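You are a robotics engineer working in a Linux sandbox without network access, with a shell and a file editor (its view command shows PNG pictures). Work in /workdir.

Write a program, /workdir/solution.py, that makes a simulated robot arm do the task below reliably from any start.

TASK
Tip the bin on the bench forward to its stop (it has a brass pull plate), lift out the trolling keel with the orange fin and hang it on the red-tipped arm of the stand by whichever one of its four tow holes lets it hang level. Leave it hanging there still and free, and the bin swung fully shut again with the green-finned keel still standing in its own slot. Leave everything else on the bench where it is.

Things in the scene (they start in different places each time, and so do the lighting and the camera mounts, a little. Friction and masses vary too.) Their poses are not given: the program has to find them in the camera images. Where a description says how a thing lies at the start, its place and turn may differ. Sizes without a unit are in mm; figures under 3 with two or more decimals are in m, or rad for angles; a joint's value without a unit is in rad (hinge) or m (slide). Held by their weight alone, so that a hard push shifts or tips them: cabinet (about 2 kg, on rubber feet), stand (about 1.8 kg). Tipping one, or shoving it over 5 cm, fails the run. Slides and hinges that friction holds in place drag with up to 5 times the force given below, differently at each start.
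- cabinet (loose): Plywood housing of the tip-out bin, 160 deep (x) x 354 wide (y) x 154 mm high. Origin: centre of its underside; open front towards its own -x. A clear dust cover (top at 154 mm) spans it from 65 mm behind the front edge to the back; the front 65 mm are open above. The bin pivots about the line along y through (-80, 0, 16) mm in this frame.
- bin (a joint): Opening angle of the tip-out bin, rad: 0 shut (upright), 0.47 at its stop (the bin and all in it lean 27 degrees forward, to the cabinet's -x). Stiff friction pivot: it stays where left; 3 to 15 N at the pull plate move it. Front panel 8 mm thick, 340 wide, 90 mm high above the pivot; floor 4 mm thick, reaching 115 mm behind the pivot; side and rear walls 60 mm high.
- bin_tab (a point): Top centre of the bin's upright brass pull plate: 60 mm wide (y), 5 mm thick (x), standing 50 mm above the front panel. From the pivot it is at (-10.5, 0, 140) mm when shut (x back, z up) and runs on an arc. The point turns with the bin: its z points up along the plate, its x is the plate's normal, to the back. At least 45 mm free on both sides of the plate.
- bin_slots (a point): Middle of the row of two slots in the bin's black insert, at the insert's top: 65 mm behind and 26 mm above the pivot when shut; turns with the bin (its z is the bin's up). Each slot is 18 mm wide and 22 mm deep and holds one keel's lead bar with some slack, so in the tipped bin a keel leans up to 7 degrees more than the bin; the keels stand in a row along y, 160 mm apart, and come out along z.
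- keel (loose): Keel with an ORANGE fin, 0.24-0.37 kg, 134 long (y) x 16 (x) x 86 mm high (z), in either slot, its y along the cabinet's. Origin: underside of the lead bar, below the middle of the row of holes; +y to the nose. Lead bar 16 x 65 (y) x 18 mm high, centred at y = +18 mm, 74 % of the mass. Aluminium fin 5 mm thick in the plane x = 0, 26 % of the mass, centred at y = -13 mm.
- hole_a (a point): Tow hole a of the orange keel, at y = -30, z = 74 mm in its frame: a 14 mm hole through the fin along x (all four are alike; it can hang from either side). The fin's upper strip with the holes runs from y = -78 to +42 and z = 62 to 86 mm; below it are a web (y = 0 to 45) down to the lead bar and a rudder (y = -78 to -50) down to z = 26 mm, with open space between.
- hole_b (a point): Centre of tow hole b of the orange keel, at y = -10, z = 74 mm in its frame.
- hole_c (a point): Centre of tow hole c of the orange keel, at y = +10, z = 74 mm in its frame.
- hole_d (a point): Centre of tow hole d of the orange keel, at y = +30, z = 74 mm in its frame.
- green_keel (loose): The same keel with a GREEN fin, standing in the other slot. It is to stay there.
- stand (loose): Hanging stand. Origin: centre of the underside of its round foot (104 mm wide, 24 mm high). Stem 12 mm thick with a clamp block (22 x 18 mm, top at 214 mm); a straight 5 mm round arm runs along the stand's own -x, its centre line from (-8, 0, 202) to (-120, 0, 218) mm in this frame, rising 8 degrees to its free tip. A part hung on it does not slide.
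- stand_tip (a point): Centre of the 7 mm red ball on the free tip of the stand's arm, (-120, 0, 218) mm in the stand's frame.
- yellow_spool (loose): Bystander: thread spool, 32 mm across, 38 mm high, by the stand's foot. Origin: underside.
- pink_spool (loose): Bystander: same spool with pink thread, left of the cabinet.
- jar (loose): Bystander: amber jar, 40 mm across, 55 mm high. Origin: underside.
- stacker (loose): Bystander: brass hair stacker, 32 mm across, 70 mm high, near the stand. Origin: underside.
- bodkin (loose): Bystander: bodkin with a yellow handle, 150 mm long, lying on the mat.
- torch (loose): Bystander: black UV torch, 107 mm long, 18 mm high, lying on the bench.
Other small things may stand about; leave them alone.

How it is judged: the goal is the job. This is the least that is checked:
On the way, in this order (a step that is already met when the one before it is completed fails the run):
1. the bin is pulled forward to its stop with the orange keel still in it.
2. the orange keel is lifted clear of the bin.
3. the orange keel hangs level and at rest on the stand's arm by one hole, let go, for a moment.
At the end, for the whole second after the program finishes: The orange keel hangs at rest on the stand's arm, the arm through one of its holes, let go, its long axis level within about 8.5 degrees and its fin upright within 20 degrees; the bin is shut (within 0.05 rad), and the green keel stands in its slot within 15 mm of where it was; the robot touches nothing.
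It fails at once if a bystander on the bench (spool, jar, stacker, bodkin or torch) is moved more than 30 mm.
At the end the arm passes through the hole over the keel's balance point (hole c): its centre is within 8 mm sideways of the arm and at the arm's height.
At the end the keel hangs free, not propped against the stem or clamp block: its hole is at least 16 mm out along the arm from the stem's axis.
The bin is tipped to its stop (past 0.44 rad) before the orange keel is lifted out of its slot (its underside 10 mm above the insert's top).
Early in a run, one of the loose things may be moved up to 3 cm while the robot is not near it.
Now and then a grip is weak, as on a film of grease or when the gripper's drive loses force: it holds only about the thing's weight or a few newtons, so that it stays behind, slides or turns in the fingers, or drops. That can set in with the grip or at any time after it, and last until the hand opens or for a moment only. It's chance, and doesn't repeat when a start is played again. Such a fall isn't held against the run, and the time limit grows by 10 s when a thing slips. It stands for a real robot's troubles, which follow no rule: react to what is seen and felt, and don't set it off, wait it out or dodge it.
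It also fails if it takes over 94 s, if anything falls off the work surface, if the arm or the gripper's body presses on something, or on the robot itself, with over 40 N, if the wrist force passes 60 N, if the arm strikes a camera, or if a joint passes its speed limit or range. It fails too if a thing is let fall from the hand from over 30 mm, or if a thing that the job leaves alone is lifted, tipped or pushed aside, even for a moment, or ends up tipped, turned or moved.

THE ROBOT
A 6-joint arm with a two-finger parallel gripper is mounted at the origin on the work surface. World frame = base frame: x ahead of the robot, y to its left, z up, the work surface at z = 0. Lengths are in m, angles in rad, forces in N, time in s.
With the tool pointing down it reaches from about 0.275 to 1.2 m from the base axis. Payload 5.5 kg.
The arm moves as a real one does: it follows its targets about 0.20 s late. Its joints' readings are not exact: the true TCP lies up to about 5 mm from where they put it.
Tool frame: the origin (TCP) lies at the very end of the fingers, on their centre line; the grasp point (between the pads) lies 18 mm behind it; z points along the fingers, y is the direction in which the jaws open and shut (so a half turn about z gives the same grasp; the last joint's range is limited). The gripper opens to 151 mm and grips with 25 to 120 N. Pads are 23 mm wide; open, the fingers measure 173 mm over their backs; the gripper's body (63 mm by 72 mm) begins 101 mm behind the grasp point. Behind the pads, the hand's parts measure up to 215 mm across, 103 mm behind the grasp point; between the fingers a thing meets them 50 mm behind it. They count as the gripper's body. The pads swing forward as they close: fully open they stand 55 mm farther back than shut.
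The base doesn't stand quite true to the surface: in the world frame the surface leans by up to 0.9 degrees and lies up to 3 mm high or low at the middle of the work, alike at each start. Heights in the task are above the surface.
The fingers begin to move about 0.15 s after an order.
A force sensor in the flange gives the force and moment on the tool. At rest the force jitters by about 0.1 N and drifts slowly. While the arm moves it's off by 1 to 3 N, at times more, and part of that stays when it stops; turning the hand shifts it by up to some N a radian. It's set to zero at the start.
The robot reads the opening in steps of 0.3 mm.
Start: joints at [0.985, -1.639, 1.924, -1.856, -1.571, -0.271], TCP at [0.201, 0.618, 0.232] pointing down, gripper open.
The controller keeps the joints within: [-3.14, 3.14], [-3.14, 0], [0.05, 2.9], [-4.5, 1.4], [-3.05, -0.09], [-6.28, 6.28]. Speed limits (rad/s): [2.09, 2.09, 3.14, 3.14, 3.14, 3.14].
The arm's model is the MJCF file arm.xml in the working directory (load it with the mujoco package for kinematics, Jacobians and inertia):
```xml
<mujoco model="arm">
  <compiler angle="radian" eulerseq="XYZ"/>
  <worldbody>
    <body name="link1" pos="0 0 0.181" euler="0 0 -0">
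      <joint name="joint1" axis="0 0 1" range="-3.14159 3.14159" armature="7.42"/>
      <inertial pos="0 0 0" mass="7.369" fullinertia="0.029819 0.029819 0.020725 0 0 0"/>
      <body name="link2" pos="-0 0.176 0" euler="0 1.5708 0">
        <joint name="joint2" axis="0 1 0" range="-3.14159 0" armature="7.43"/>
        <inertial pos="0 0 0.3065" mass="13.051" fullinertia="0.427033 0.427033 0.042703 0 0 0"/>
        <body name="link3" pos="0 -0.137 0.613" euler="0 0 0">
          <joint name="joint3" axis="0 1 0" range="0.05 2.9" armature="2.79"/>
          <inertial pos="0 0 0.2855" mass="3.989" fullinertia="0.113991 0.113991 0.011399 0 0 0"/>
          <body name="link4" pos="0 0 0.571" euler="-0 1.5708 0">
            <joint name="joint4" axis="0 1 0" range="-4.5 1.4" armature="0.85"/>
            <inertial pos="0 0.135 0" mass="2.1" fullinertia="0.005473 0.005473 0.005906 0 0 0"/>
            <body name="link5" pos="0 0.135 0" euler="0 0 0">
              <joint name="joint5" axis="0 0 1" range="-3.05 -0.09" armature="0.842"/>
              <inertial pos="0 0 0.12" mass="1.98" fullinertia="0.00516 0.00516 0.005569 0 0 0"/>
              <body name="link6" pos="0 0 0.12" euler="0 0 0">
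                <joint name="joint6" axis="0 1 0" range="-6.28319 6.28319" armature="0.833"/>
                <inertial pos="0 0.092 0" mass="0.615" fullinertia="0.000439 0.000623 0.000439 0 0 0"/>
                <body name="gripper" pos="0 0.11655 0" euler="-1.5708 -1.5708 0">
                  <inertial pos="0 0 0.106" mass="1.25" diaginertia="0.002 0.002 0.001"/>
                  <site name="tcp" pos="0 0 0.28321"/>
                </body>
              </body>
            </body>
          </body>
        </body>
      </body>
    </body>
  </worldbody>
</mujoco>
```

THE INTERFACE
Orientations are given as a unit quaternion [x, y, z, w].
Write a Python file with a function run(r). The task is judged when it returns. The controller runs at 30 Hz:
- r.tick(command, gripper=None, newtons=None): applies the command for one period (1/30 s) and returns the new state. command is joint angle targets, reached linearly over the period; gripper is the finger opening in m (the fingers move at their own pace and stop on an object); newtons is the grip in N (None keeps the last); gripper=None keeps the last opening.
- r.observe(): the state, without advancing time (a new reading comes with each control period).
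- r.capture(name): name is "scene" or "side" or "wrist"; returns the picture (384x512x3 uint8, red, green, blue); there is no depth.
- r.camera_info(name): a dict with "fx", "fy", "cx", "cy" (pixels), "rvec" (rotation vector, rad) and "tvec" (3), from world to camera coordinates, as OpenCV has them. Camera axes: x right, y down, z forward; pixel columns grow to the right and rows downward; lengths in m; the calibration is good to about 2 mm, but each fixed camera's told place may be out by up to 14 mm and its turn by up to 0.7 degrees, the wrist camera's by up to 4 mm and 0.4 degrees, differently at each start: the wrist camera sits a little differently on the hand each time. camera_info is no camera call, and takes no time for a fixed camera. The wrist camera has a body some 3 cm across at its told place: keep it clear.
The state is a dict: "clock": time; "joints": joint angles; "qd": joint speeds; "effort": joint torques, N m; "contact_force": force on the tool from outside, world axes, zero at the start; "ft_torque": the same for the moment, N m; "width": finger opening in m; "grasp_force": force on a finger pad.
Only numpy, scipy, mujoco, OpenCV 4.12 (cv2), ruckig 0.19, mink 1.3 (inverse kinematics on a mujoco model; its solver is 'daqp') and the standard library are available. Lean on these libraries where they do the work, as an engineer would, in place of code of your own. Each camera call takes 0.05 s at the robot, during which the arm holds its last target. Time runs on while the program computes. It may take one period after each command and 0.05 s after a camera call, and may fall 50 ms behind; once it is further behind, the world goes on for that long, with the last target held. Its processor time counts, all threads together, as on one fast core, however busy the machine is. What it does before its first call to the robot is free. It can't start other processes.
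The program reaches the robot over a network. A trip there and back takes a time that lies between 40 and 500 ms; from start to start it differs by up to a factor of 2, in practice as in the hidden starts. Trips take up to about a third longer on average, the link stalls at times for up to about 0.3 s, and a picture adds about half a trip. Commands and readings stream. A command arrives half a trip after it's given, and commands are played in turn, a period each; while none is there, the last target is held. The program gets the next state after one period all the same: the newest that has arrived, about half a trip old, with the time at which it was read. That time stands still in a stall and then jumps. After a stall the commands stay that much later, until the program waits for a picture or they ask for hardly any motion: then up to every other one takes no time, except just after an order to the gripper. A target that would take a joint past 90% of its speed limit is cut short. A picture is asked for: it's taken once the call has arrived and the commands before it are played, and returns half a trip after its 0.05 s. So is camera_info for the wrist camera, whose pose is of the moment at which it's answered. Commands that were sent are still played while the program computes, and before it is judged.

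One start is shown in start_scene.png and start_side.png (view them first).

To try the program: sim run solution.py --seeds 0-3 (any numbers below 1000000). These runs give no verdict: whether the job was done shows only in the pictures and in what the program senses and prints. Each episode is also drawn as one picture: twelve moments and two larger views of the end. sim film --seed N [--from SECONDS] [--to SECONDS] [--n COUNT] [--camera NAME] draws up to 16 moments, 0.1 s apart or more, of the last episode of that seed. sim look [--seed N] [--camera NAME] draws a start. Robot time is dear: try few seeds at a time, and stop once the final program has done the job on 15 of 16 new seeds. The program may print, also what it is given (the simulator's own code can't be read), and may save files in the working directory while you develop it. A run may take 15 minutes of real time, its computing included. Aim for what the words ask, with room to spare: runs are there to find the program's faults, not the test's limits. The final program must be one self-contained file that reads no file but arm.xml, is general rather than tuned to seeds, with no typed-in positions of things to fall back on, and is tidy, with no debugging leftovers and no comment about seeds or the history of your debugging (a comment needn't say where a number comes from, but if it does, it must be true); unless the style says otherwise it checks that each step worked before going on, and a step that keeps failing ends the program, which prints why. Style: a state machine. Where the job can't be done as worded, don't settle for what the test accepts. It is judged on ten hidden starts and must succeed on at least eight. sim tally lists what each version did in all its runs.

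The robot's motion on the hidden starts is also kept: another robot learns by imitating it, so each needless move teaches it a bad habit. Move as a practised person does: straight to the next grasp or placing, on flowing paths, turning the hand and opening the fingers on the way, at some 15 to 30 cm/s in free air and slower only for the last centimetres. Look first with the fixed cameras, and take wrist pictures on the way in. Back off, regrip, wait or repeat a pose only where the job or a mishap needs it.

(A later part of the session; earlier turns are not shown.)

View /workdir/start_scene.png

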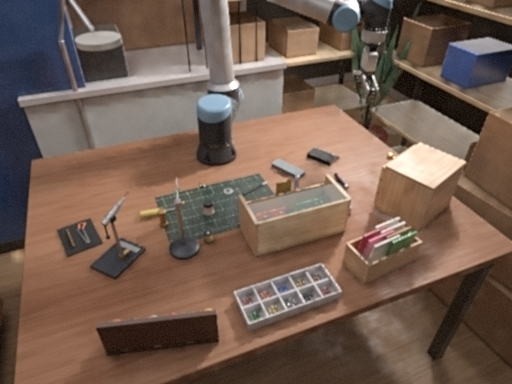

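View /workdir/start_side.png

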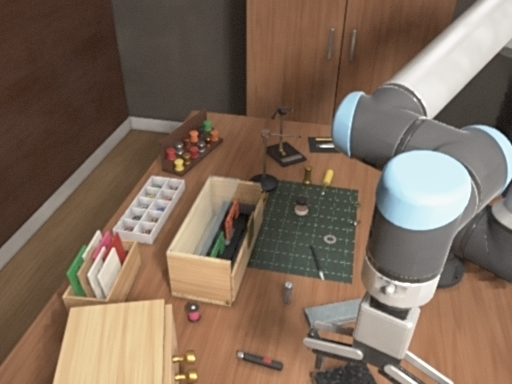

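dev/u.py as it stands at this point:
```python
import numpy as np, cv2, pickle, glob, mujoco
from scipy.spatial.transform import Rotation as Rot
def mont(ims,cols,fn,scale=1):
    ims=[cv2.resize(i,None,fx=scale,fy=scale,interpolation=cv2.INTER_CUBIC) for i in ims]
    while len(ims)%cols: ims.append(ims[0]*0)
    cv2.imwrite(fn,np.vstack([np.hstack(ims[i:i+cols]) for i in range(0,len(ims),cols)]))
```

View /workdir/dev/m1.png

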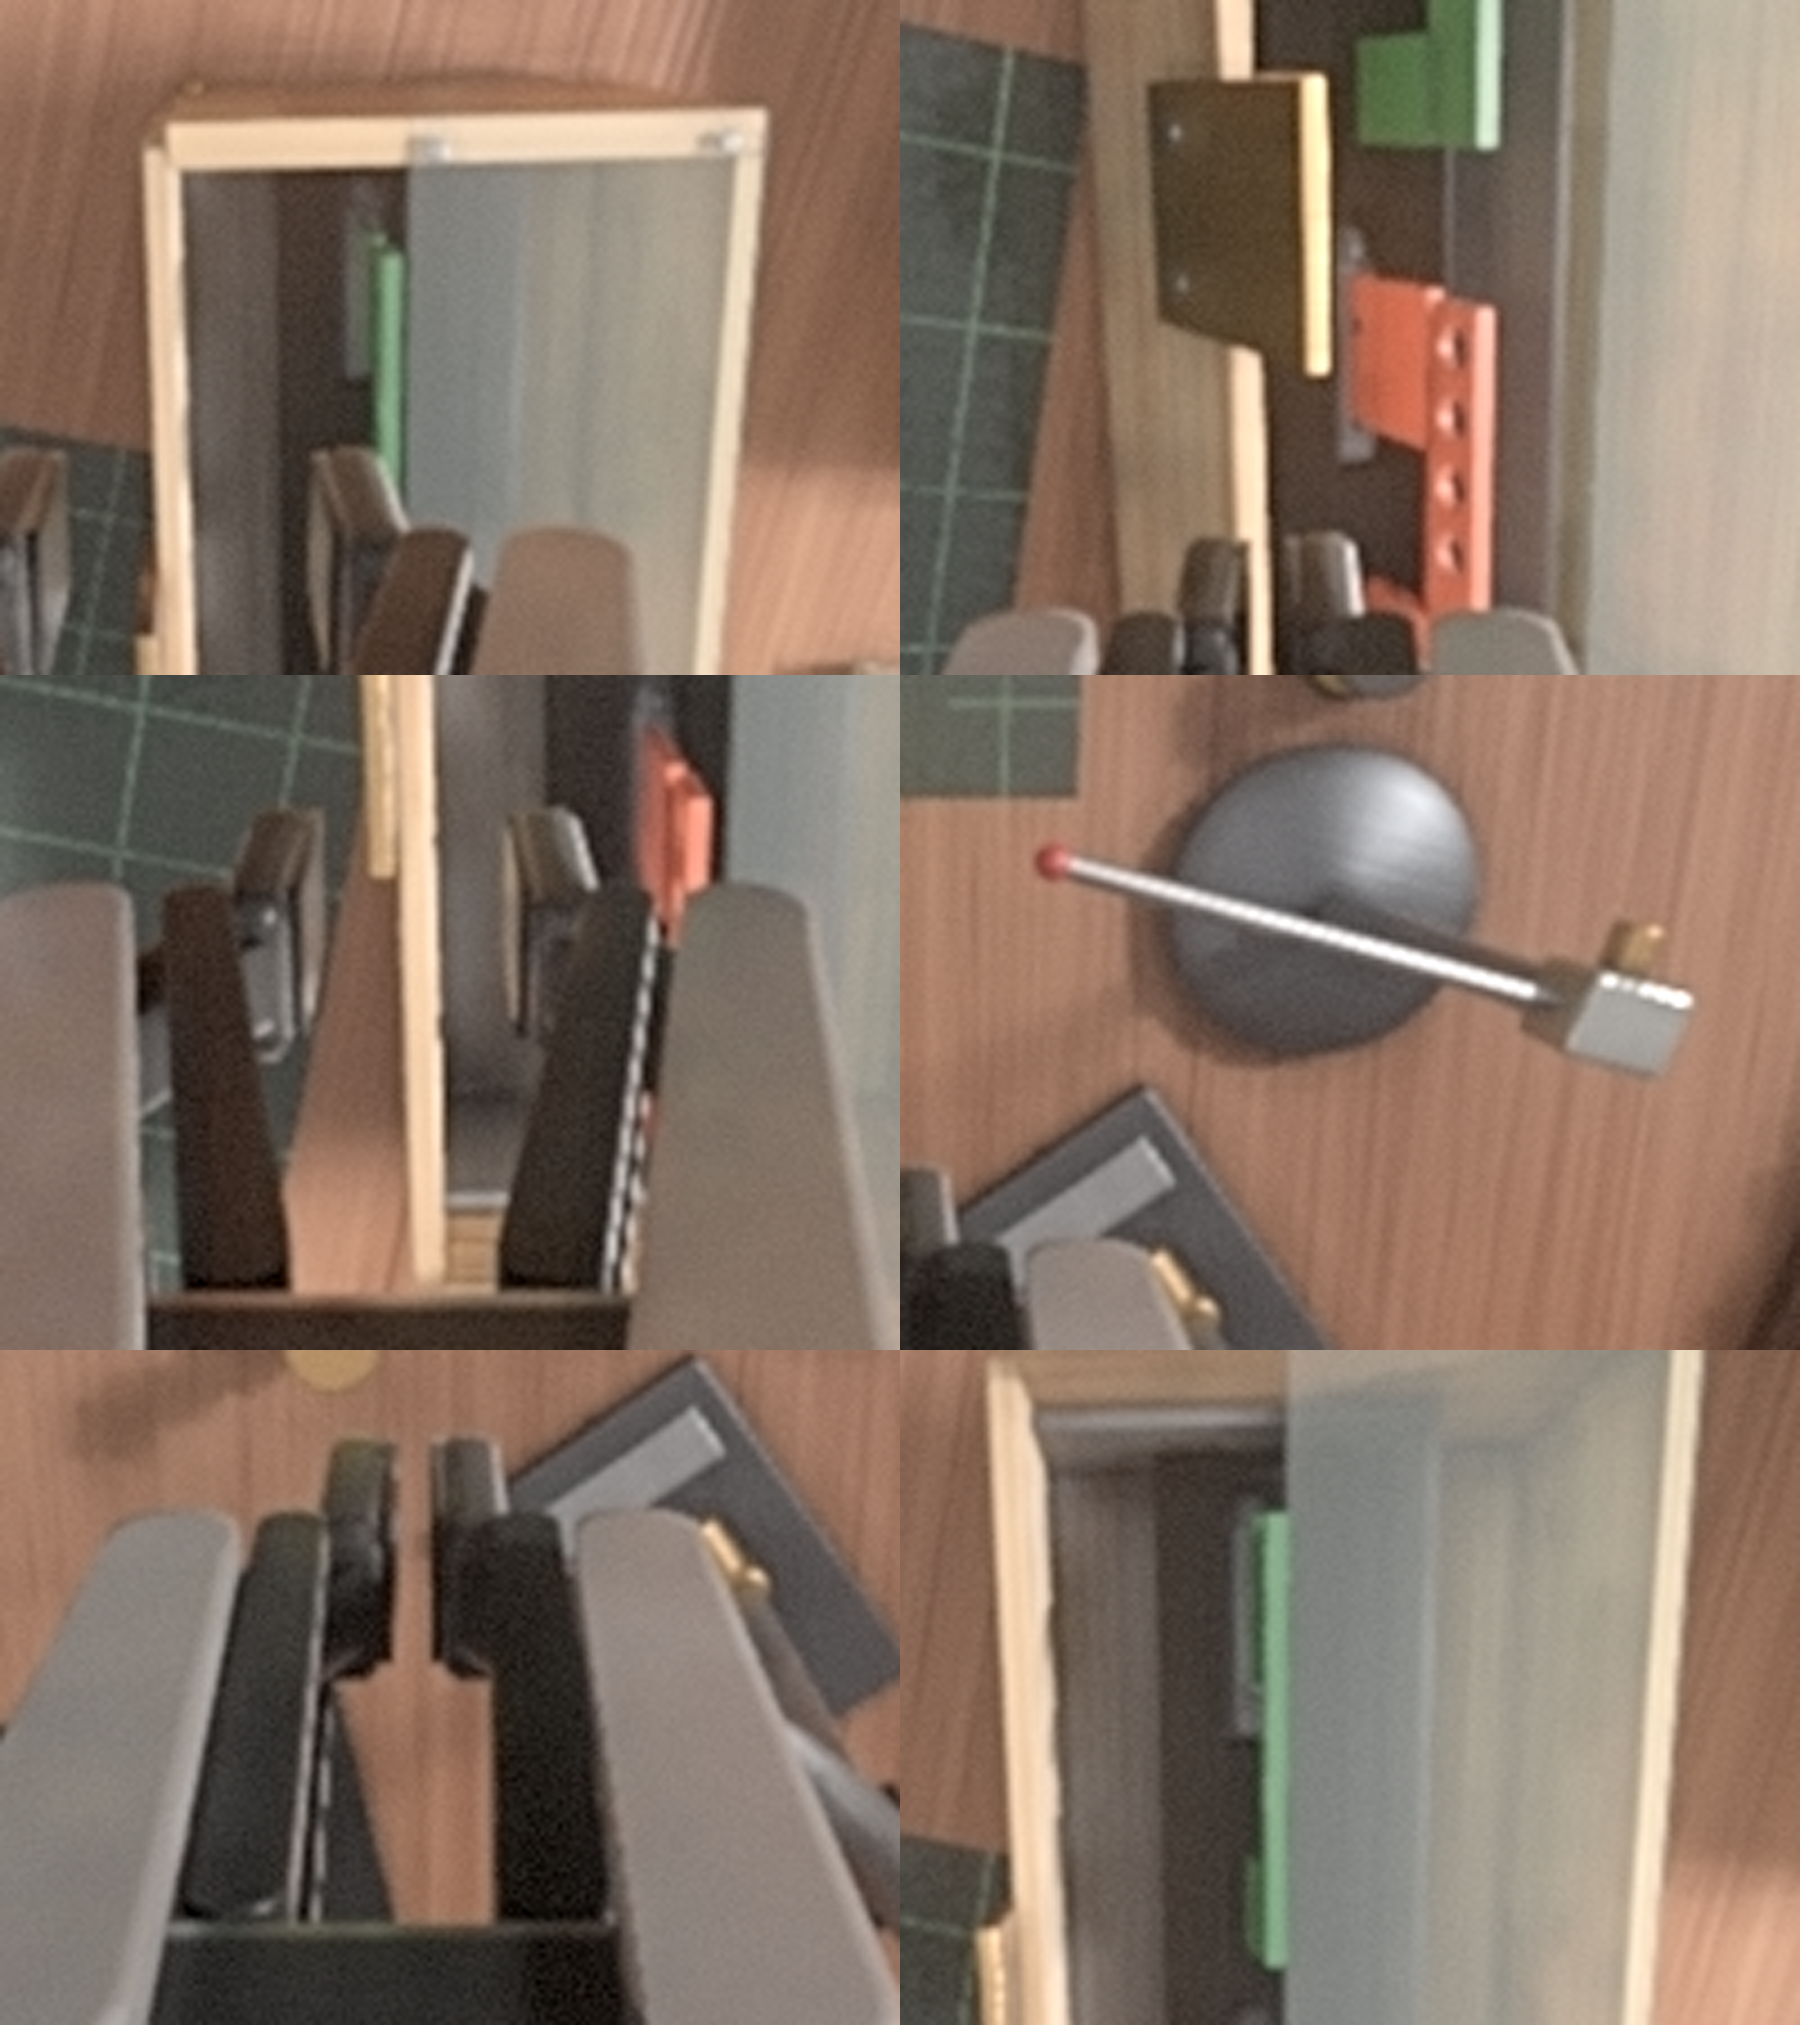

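```bash
cd /workdir/dev; cat > vis.py <<'E'
import itertools
import cv2
import numpy as np
from scipy import ndimage
from scipy.optimize import least_squares
from scipy.spatial.transform import Rotation

cv2.setNumThreads(1)
MM = 1e-3


def frame(pose):
    """4x4 matrix of a pose (x, y, z, yaw, lean, roll); a positive lean tips the top to -x."""
    x, y, z, yaw, lean, roll = np.pad(np.asarray(pose, float), (0, 6 - len(pose)))
    T = np.eye(4)
    T[:3, :3] = Rotation.from_euler("ZYX", [yaw, -lean, roll]).as_matrix()
    T[:3, 3] = x, y, z
    return T


def pose_of(T):
    return np.r_[T[:3, 3], Rotation.from_matrix(T[:3, :3]).as_euler("ZYX") * [1, -1, 1]]


def apply(T, points):
    return np.asarray(points) @ T[:3, :3].T + T[:3, 3]


def grid(*axes):
    return np.stack(np.meshgrid(*axes, indexing="ij"), -1)


def span(centre, reach, step):
    n = round(reach / step)
    return centre + step * np.arange(-n, n + 1)


class Shape:
    def __init__(self, lines, boxes=(), spacing=10):
        points, tangents = [], []
        for line in lines:
            for a, b in itertools.pairwise(np.array(line, float)):
                length = np.linalg.norm(b - a)
                n = max(1, round(length / spacing))
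                points += [a + (b - a) * (i + 0.5) / n for i in range(n)]
                tangents += [(b - a) / length] * n
        self.points, self.tangents = np.array(points) * MM, np.array(tangents)
        self.boxes = np.sort(np.array(boxes, float).reshape(-1, 3, 2)) * MM

    def hides(self, T, eye, points):
        inverse = np.linalg.inv(T)
        eye, points = apply(inverse, eye), apply(inverse, points)
        slabs = self.boxes + [0.3 * MM, -0.3 * MM] - eye[:, None]
        t = np.sort(slabs / (points - eye + 1e-12)[:, None, :, None])
        enter, leave = t[..., 0].max(-1), t[..., 1].min(-1)
        return ((enter < leave) & (enter < 1) & (leave > 0)).any(-1)


class View:
    def __init__(self, image, K, camera, mask=None):
        self.image = image.astype(np.float32)
        self.K, self.camera, self.eye = K, camera, camera[:3, 3]
        self.P = K @ np.linalg.inv(camera)[:3]
        self.mask = np.zeros(image.shape[:2], np.uint8) if mask is None else mask

    def project(self, points):
        c = points @ self.P[:, :3].T + self.P[:, 3]
        return c[..., :2] / c[..., 2:]

    def sample(self, uv, image=None):
        uv = uv.astype(np.float32)
        return cv2.remap(self.image if image is None else image, uv[..., 0], uv[..., 1], cv2.INTER_LINEAR)

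    def shows(self, uv):
        return self.sample(uv[None], 1.0 - self.mask.astype(np.float32))[0] > 0.99

    def edge_field(self, blur):
        gx, gy = (cv2.Sobel(self.image, -1, *d, scale=1 / 8) for d in ((1, 0), (0, 1)))
        ones = np.ones((1, 3), np.float32)
        xx, yy, xy = (cv2.transform(a * b, ones) for a, b in ((gx, gx), (gy, gy), (gx, gy)))
        field = np.dstack([yy - xx, -2 * xy]) * ((1 - self.mask) / (xx + yy + 300))[..., None]
        return cv2.GaussianBlur(field.astype(np.float32), None, blur)

    def score(self, field, points, tangents, shifts):
        """mean edge evidence for points shifted"""
        A = self.P[:, :3].T.astype(np.float32)
        c = ((points @ A + self.P[:, 3]).astype(np.float32).T[:, None] + (shifts @ A).astype(np.float32).T[..., None])
        d = (tangents @ A).astype(np.float32).T
        u, v = c[0] / c[2], c[1] / c[2]
        du, dv = d[0] - u * d[2], d[1] - v * d[2]
        f = cv2.remap(field, u, v, cv2.INTER_LINEAR)
        return ((f[..., 0] * (du * du - dv * dv) + 2 * f[..., 1] * du * dv) / (du * du + dv * dv)).mean(1)


def visible_edges(view, parts):
    points, tangents = placed(parts)
    seen = np.ones(len(points), bool)
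    for shape, T in parts:
        seen &= ~shape.hides(T, view.eye, points)
    return points, tangents, seen


def placed(parts):
    return (np.vstack([apply(T, s.points) for s, T in parts]), np.vstack([s.tangents @ T[:3, :3].T for s, T in parts]))


def scan(view, model, xs, ys, yaws, blur):
    field = view.edge_field(blur)
    middle = np.array([xs.mean(), ys.mean(), 0])
    shifts = grid(xs, ys, [0.0]).reshape(-1, 3) - middle
    scores = []
    for yaw in yaws:
        points, tangents, seen = visible_edges(view, model(np.r_[middle, yaw, 0, 0]))
        scores.append(view.score(field, points[seen], tangents[seen], shifts).reshape(len(xs), len(ys)))
    return np.dstack(scores)


def find_edges(view, parts, reach):
    points, tangents, seen = visible_edges(view, parts)
    uv = view.project(points)
    along = view.project(points + MM * tangents) - uv
    along /= np.linalg.norm(along, axis=1, keepdims=True)
    normals = along[:, ::-1] * [1, -1]
    index = np.flatnonzero(seen & view.shows(uv + reach * normals) & view.shows(uv - reach * normals))
    uv, along, normals = uv[index], along[index], normals[index]
    steps = span(0, reach + 1, 0.25)
    line = uv[:, None] + steps[:, None] * normals[:, None]
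    profile = np.mean([view.sample(line + k * along[:, None]) for k in (-1, 0, 1)], 0)
    slope = np.linalg.norm(ndimage.gaussian_filter1d(profile, 2.5, axis=1, order=1, mode="nearest"), axis=2) * 4
    mid = slope[:, 1:-1]
    peaks = (mid >= slope[:, :-2]) & (mid > slope[:, 2:]) & (np.abs(steps[1:-1]) <= reach)
    merit = peaks * np.minimum(mid, 40) * np.exp(-0.5 * (steps[1:-1] / reach) ** 2)
    best, rows = merit.argmax(1), np.arange(len(index))
    a, b, c = (slope[rows, best + k] for k in range(3))
    offset = steps[best + 1] + 0.125 * (a - c) / np.minimum(a - 2 * b + c, -1e-6)
    good = merit[rows, best] > 6
    return index[good], (uv + offset[:, None] * normals)[good], normals[good], len(index)


def fit(views, model, start, spread, reaches=(4, 2.5, 1.5), prior=None):
    start, spread = np.array(start, float), np.array(spread, float)
    prior = start if prior is None else prior
    x = (start - prior) / spread
    for reach in reaches:
        matches = [find_edges(v, model(prior + x * spread), reach) for v in views]

        def residuals(x):
            points = placed(model(prior + x * spread))[0]
            return np.concatenate([((v.project(points[i]) - uv) * n).sum(1) for v, (i, uv, n, _) in zip(views, matches)])

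        def cost(x):
            e = residuals(x) / 0.5
            return np.r_[np.sign(e) * np.sqrt(np.log1p(e * e)), x]
        x = least_squares(cost, x, method='lm', max_nfev=6*len(x), ftol=1e-3).x
    e = residuals(x)
    return prior + x * spread, (np.abs(e) < 0.8).sum() / max(1, sum(m[3] for m in matches)), np.median(abs(e))
E
cat > t1.py <<'E'
from u import *
from vis import *
import time
np.set_printoptions(precision=4,suppress=True,linewidth=200)
def cabshape(w=12,b=8,top=154,sp=12,half=177):
    i=half-w
    return Shape([[(-80,-i,top),(-80,-half,top),(80,-half,top),(80,half,top),(-80,half,top),(-80,i,top),(80-b,i,top),(80-b,-i,top),(-80,-i,top)],
      [(-15,-i,154),(-15,i,154)]],
      [(-80,80,i,half,0,top),(-80,80,-i,-half,0,top),(80-b,80,-half,half,0,top)],sp)
BIN=Shape([[(-8,-170,90),(0,-170,90),(0,170,90),(-8,170,90),(-8,-170,90)],[(-13,-30,140),(-8,-30,140),(-8,30,140),(-13,30,140),(-13,-30,140)]],[(-8,0,-170,170,0,90),(-13,-8,-30,30,70,140)],10)
def mk(img,c,mask=None):
    T=np.eye(4);T[:3,:3]=Rot.from_rotvec(c['rvec']).as_matrix();T[:3,3]=c['tvec']
    return View(img,np.array([[c['fx'],0,c['cx']],[0,c['fy'],c['cy']],[0,0,1]]),np.linalg.inv(T),mask)
def draw(v,parts,s=2):
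    im=cv2.resize(v.image[...,::-1].astype(np.uint8),None,fx=s,fy=s,interpolation=cv2.INTER_CUBIC)
    p,t,seen=visible_edges(v,parts);uv=v.project(p);seen&=v.shows(uv)
    for u in uv[seen]: cv2.circle(im,tuple(np.int32(((u+.5)*s-.5)*16)),16,(255,0,0),-1,cv2.LINE_AA,4)
    return im
if __name__=='__main__':
  log,pics=pickle.load(open('p1.pkl','rb'))
  mask=np.zeros((384,512),np.uint8);cv2.fillPoly(mask,[np.array([(200,185),(305,185),(355,205),(365,320),(400,383),(90,383),(125,320),(145,205)])],1)
  W=[mk(p[1],p[2],mask) for p in pics if p[0]=='wrist'][1:5]
  CAB=cabshape()
  def model(p): T=frame(p[:6]);return [(CAB,T),(BIN,T@frame([-.08,0,.016]))]
  t=time.time()
  xs,ys,ws=span(.61,.05,.003),span(.11,.05,.003),span(.2,.15,.02)
  for v in W:
    S=scan(v,model,xs,ys,ws,1.5);i=np.unravel_index(S.argmax(),S.shape);p=[xs[i[0]],ys[i[1]],0,ws[i[2]],0,0];print(np.array(p),S.max(),time.time()-t)
    print(fit([v],model,p,[.01,.01,.005,.05,.01,.01]),time.time()-t)
  p,*q=fit(W,model,p,[.01,.01,.005,.05,.01,.01]);print(p,q)
  def model2(p):
    T=frame(p[:6]);return [(cabshape(*p[6:9],sp=12,half=p[9]),T),(BIN,T@frame([-.08,0,.016]))]
  print(fit(W,model2,np.r_[p,12,8,154,177],[.01,.01,.005,.05,.01,.01,1,1,1,1]))
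  mont([draw(v,model(p)) for v in W],2,'m1.png')
E
python t1.py
```

View /workdir/dev/m1.png

```text
[0.601 0.11  0.    0.24  0.    0.   ] 0.224832 0.16207122802734375
(array([ 0.5979,  0.1095,  0.004 ,  0.2326, -0.0009, -0.001 ]), np.float64(0.8850574712643678), np.float64(0.2745074459972081)) 0.17931485176086426
[0.598 0.11  0.    0.24  0.    0.   ] 0.2507189 0.3444509506225586
(array([ 0.596 ,  0.1079,  0.0023,  0.2304, -0.0099, -0.0025]), np.float64(0.7652173913043478), np.float64(0.4170953362796874)) 0.3614315986633301
[0.598 0.11  0.    0.24  0.    0.   ] 0.3068423 0.5244851112365723
(array([ 0.5996,  0.1112, -0.0006,  0.2361,  0.0179,  0.008 ]), np.float64(0.7983193277310925), np.float64(0.44973366361488293)) 0.5415804386138916
[0.595 0.11  0.    0.24  0.    0.   ] 0.2370697 0.707817554473877
(array([ 0.5943,  0.1072, -0.0009,  0.2295, -0.0205, -0.0089]), np.float64(0.9166666666666666), np.float64(0.2386170560317478)) 0.7221188545227051
[ 0.5967  0.1086 -0.0017  0.2348 -0.0084 -0.0011] [np.float64(0.6297169811320755), np.float64(0.5110237334064074)]
Traceback (most recent call last):
  File "/workdir/dev/t1.py", line 33, in <module>
    print(fit(W,model2,np.r_[p,12,8,154,177],[.01,.01,.005,.05,.01,.01,1,1,1,1]))
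          ~~~^^^^^^^^^^^^^^^^^^^^^^^^^^^^^^^^^^^^^^^^^^^^^^^^^^^^^^^^^^^^^^^^^^^
  File "/workdir/dev/vis.py", line 154, in fit
    x = least_squares(cost, x, method='lm', max_nfev=6*len(x), ftol=1e-3).x
        ~~~~~~~~~~~~~^^^^^^^^^^^^^^^^^^^^^^^^^^^^^^^^^^^^^^^^^^^^^^^^^^^^
  File "/workdir/dev/vis.py", line 152, in cost
    e = residuals(x) / 0.5
        ~~~~~~~~~^^^
  File "/workdir/dev/vis.py", line 149, in residuals
    return np.concatenate([((v.project(points[i]) - uv) * n).sum(1) for v, (i, uv, n, _) in zip(views, matches)])
                                       ~~~~~~^^^
IndexError: index 222 is out of bounds for axis 0 with size 222
```

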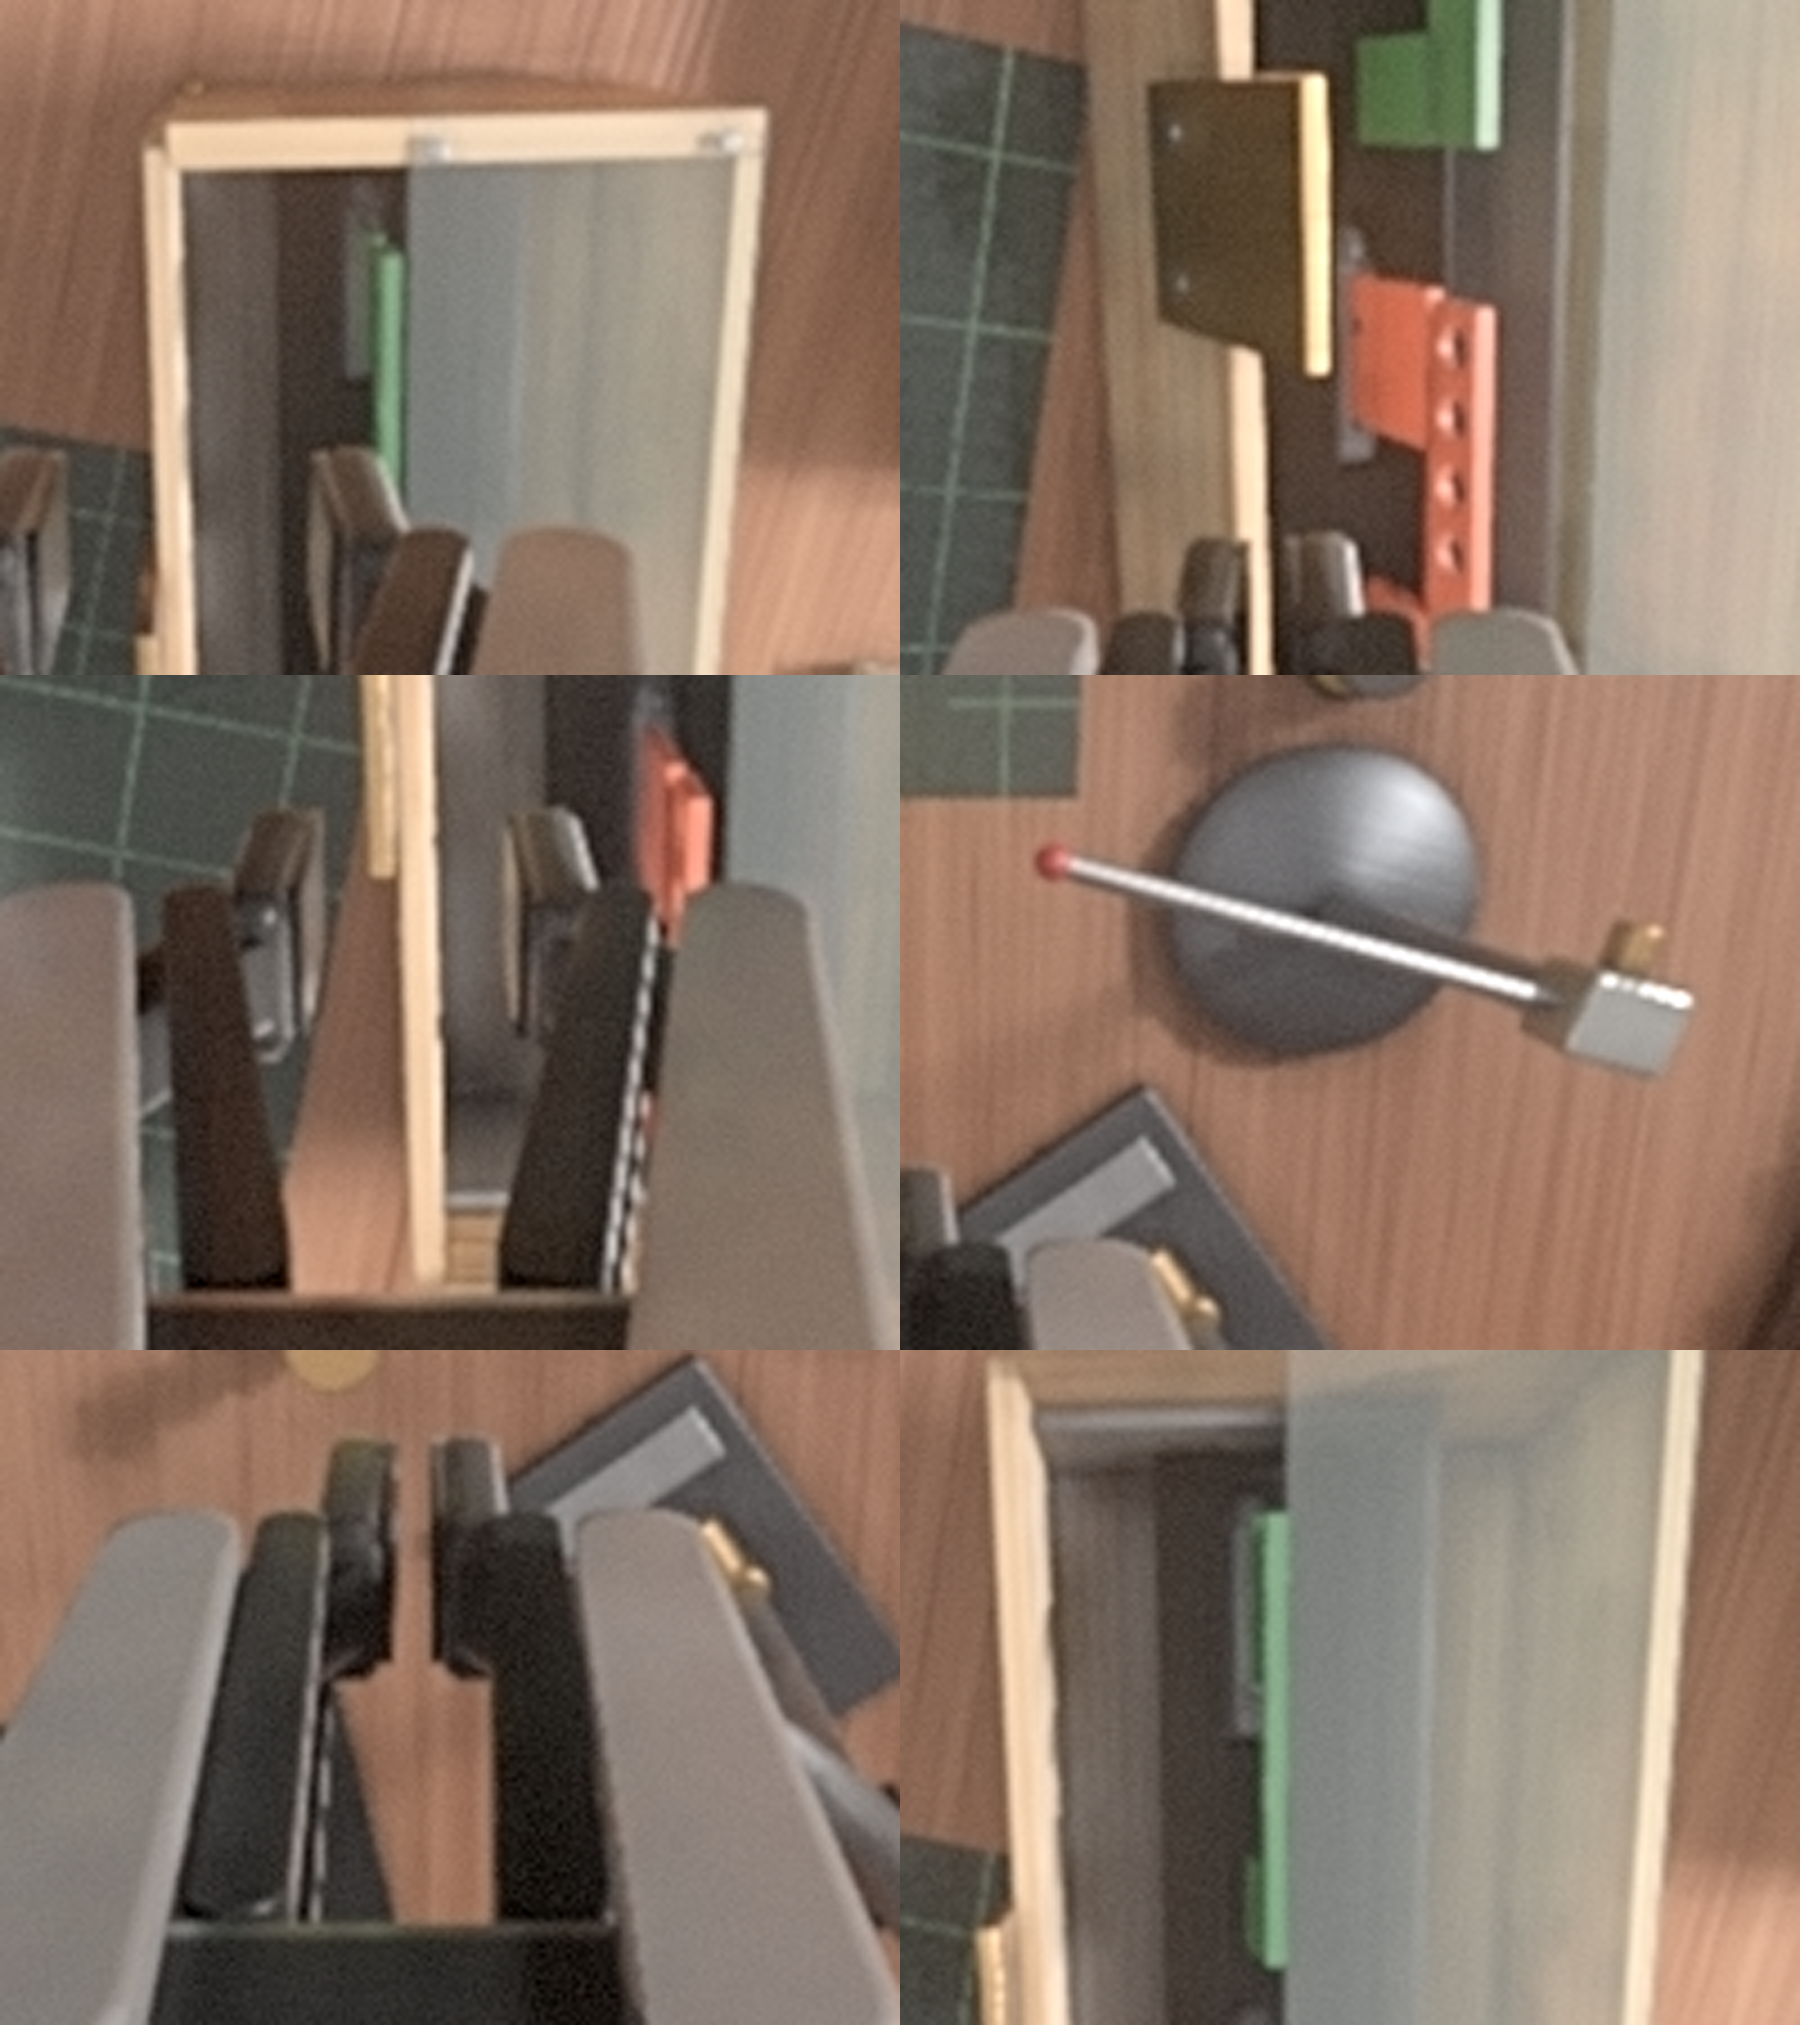

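```bash
cd /workdir/dev; cat > t2.py <<'E'
from t1 import *
log,pics=pickle.load(open('p1.pkl','rb'))
mask=np.zeros((384,512),np.uint8);cv2.fillPoly(mask,[np.array([(200,185),(305,185),(355,205),(365,320),(400,383),(90,383),(125,320),(145,205)])],1)
W=[mk(p[1],p[2],mask) for p in pics if p[0]=='wrist'][1:5]
CAB=cabshape()
def model(p): T=frame(p[:6]);return [(CAB,T),(BIN,T@frame([-.08,0,.016]))]
P=[fit([v],model,[.598,.11,0,.235,0,0],[.01,.01,.005,.05,.01,.01])[0] for v in W]
M=[find_edges(v,model(p),2.5) for v,p in zip(W,P)]
pts=np.vstack([CAB.points,BIN.points+[-.08,0,.016]]);tan=np.vstack([CAB.tangents,BIN.tangents]);n=len(CAB.points);isb=np.arange(len(pts))>=n
def res(x):
    q=pts.copy()
    q[(abs(abs(q[:,1])-.165)<1e-6)&(abs(tan[:,0])>.5),1]*=1+x[13]/165
    q[abs(q[:,0]-.072)<1e-6,0]+=x[14]*MM
    q[(abs(q[:,0]+.015)<1e-6),0]+=x[15]*MM
    q[~isb&(abs(pts[:,0]+.015)>1e-6),2]+=x[16]*MM
    q[isb,0]-=x[17]*(q[isb,2]-.016)
    q=apply(frame(x[:6]),q);o=[]
    for v,(i,uv,nn,_) in zip(W,M):
        c=apply(np.linalg.inv(v.camera@frame(x[6:12])),q[i]);u=c[:,:2]/c[:,2:];u=u*(1+x[12]*(u*u).sum(1))[:,None]
        o.append(((u*v.K[0,0]+v.K[:2,2]-uv)*nn).sum(1))
    return o
for k1 in [1e-6,1]:
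  sp=np.array([1,1,1,1,1,1,.002,.002,.002,.004,.004,.004,k1,3,3,3,3,.01])
  r=least_squares(lambda x:np.r_[np.concatenate(res(x))/.3,x/sp],np.r_[P[0],np.zeros(12)],loss='soft_l1',x_scale='jac')
  print(r.x,[np.median(abs(e)) for e in res(r.x)])
mont([draw(v,model(p)) for v,p in zip(W,P)],2,'m1.png')
E
python t2.py
```

View /workdir/dev/m1.png

```text
[ 0.5927  0.1081 -0.0016  0.2215 -0.011  -0.0016 -0.0017 -0.0006  0.0047  0.0085  0.0073  0.0042 -0.     -0.5972  0.9499 -1.7334 -5.1606  0.0055] [np.float64(0.15086595308766199), np.float64(0.34055900521686167), np.float64(0.2351162709121254), np.float64(0.23499854842218085)]
[ 0.5931  0.1082 -0.0015  0.2218 -0.0101 -0.0008 -0.0015 -0.0006  0.0051  0.0084  0.0071  0.0038 -0.0043 -0.5999  0.9402 -1.6889 -5.1017  0.0047] [np.float64(0.14722744002583427), np.float64(0.3283564632546262), np.float64(0.23178314872286898), np.float64(0.22953755252017807)]
```

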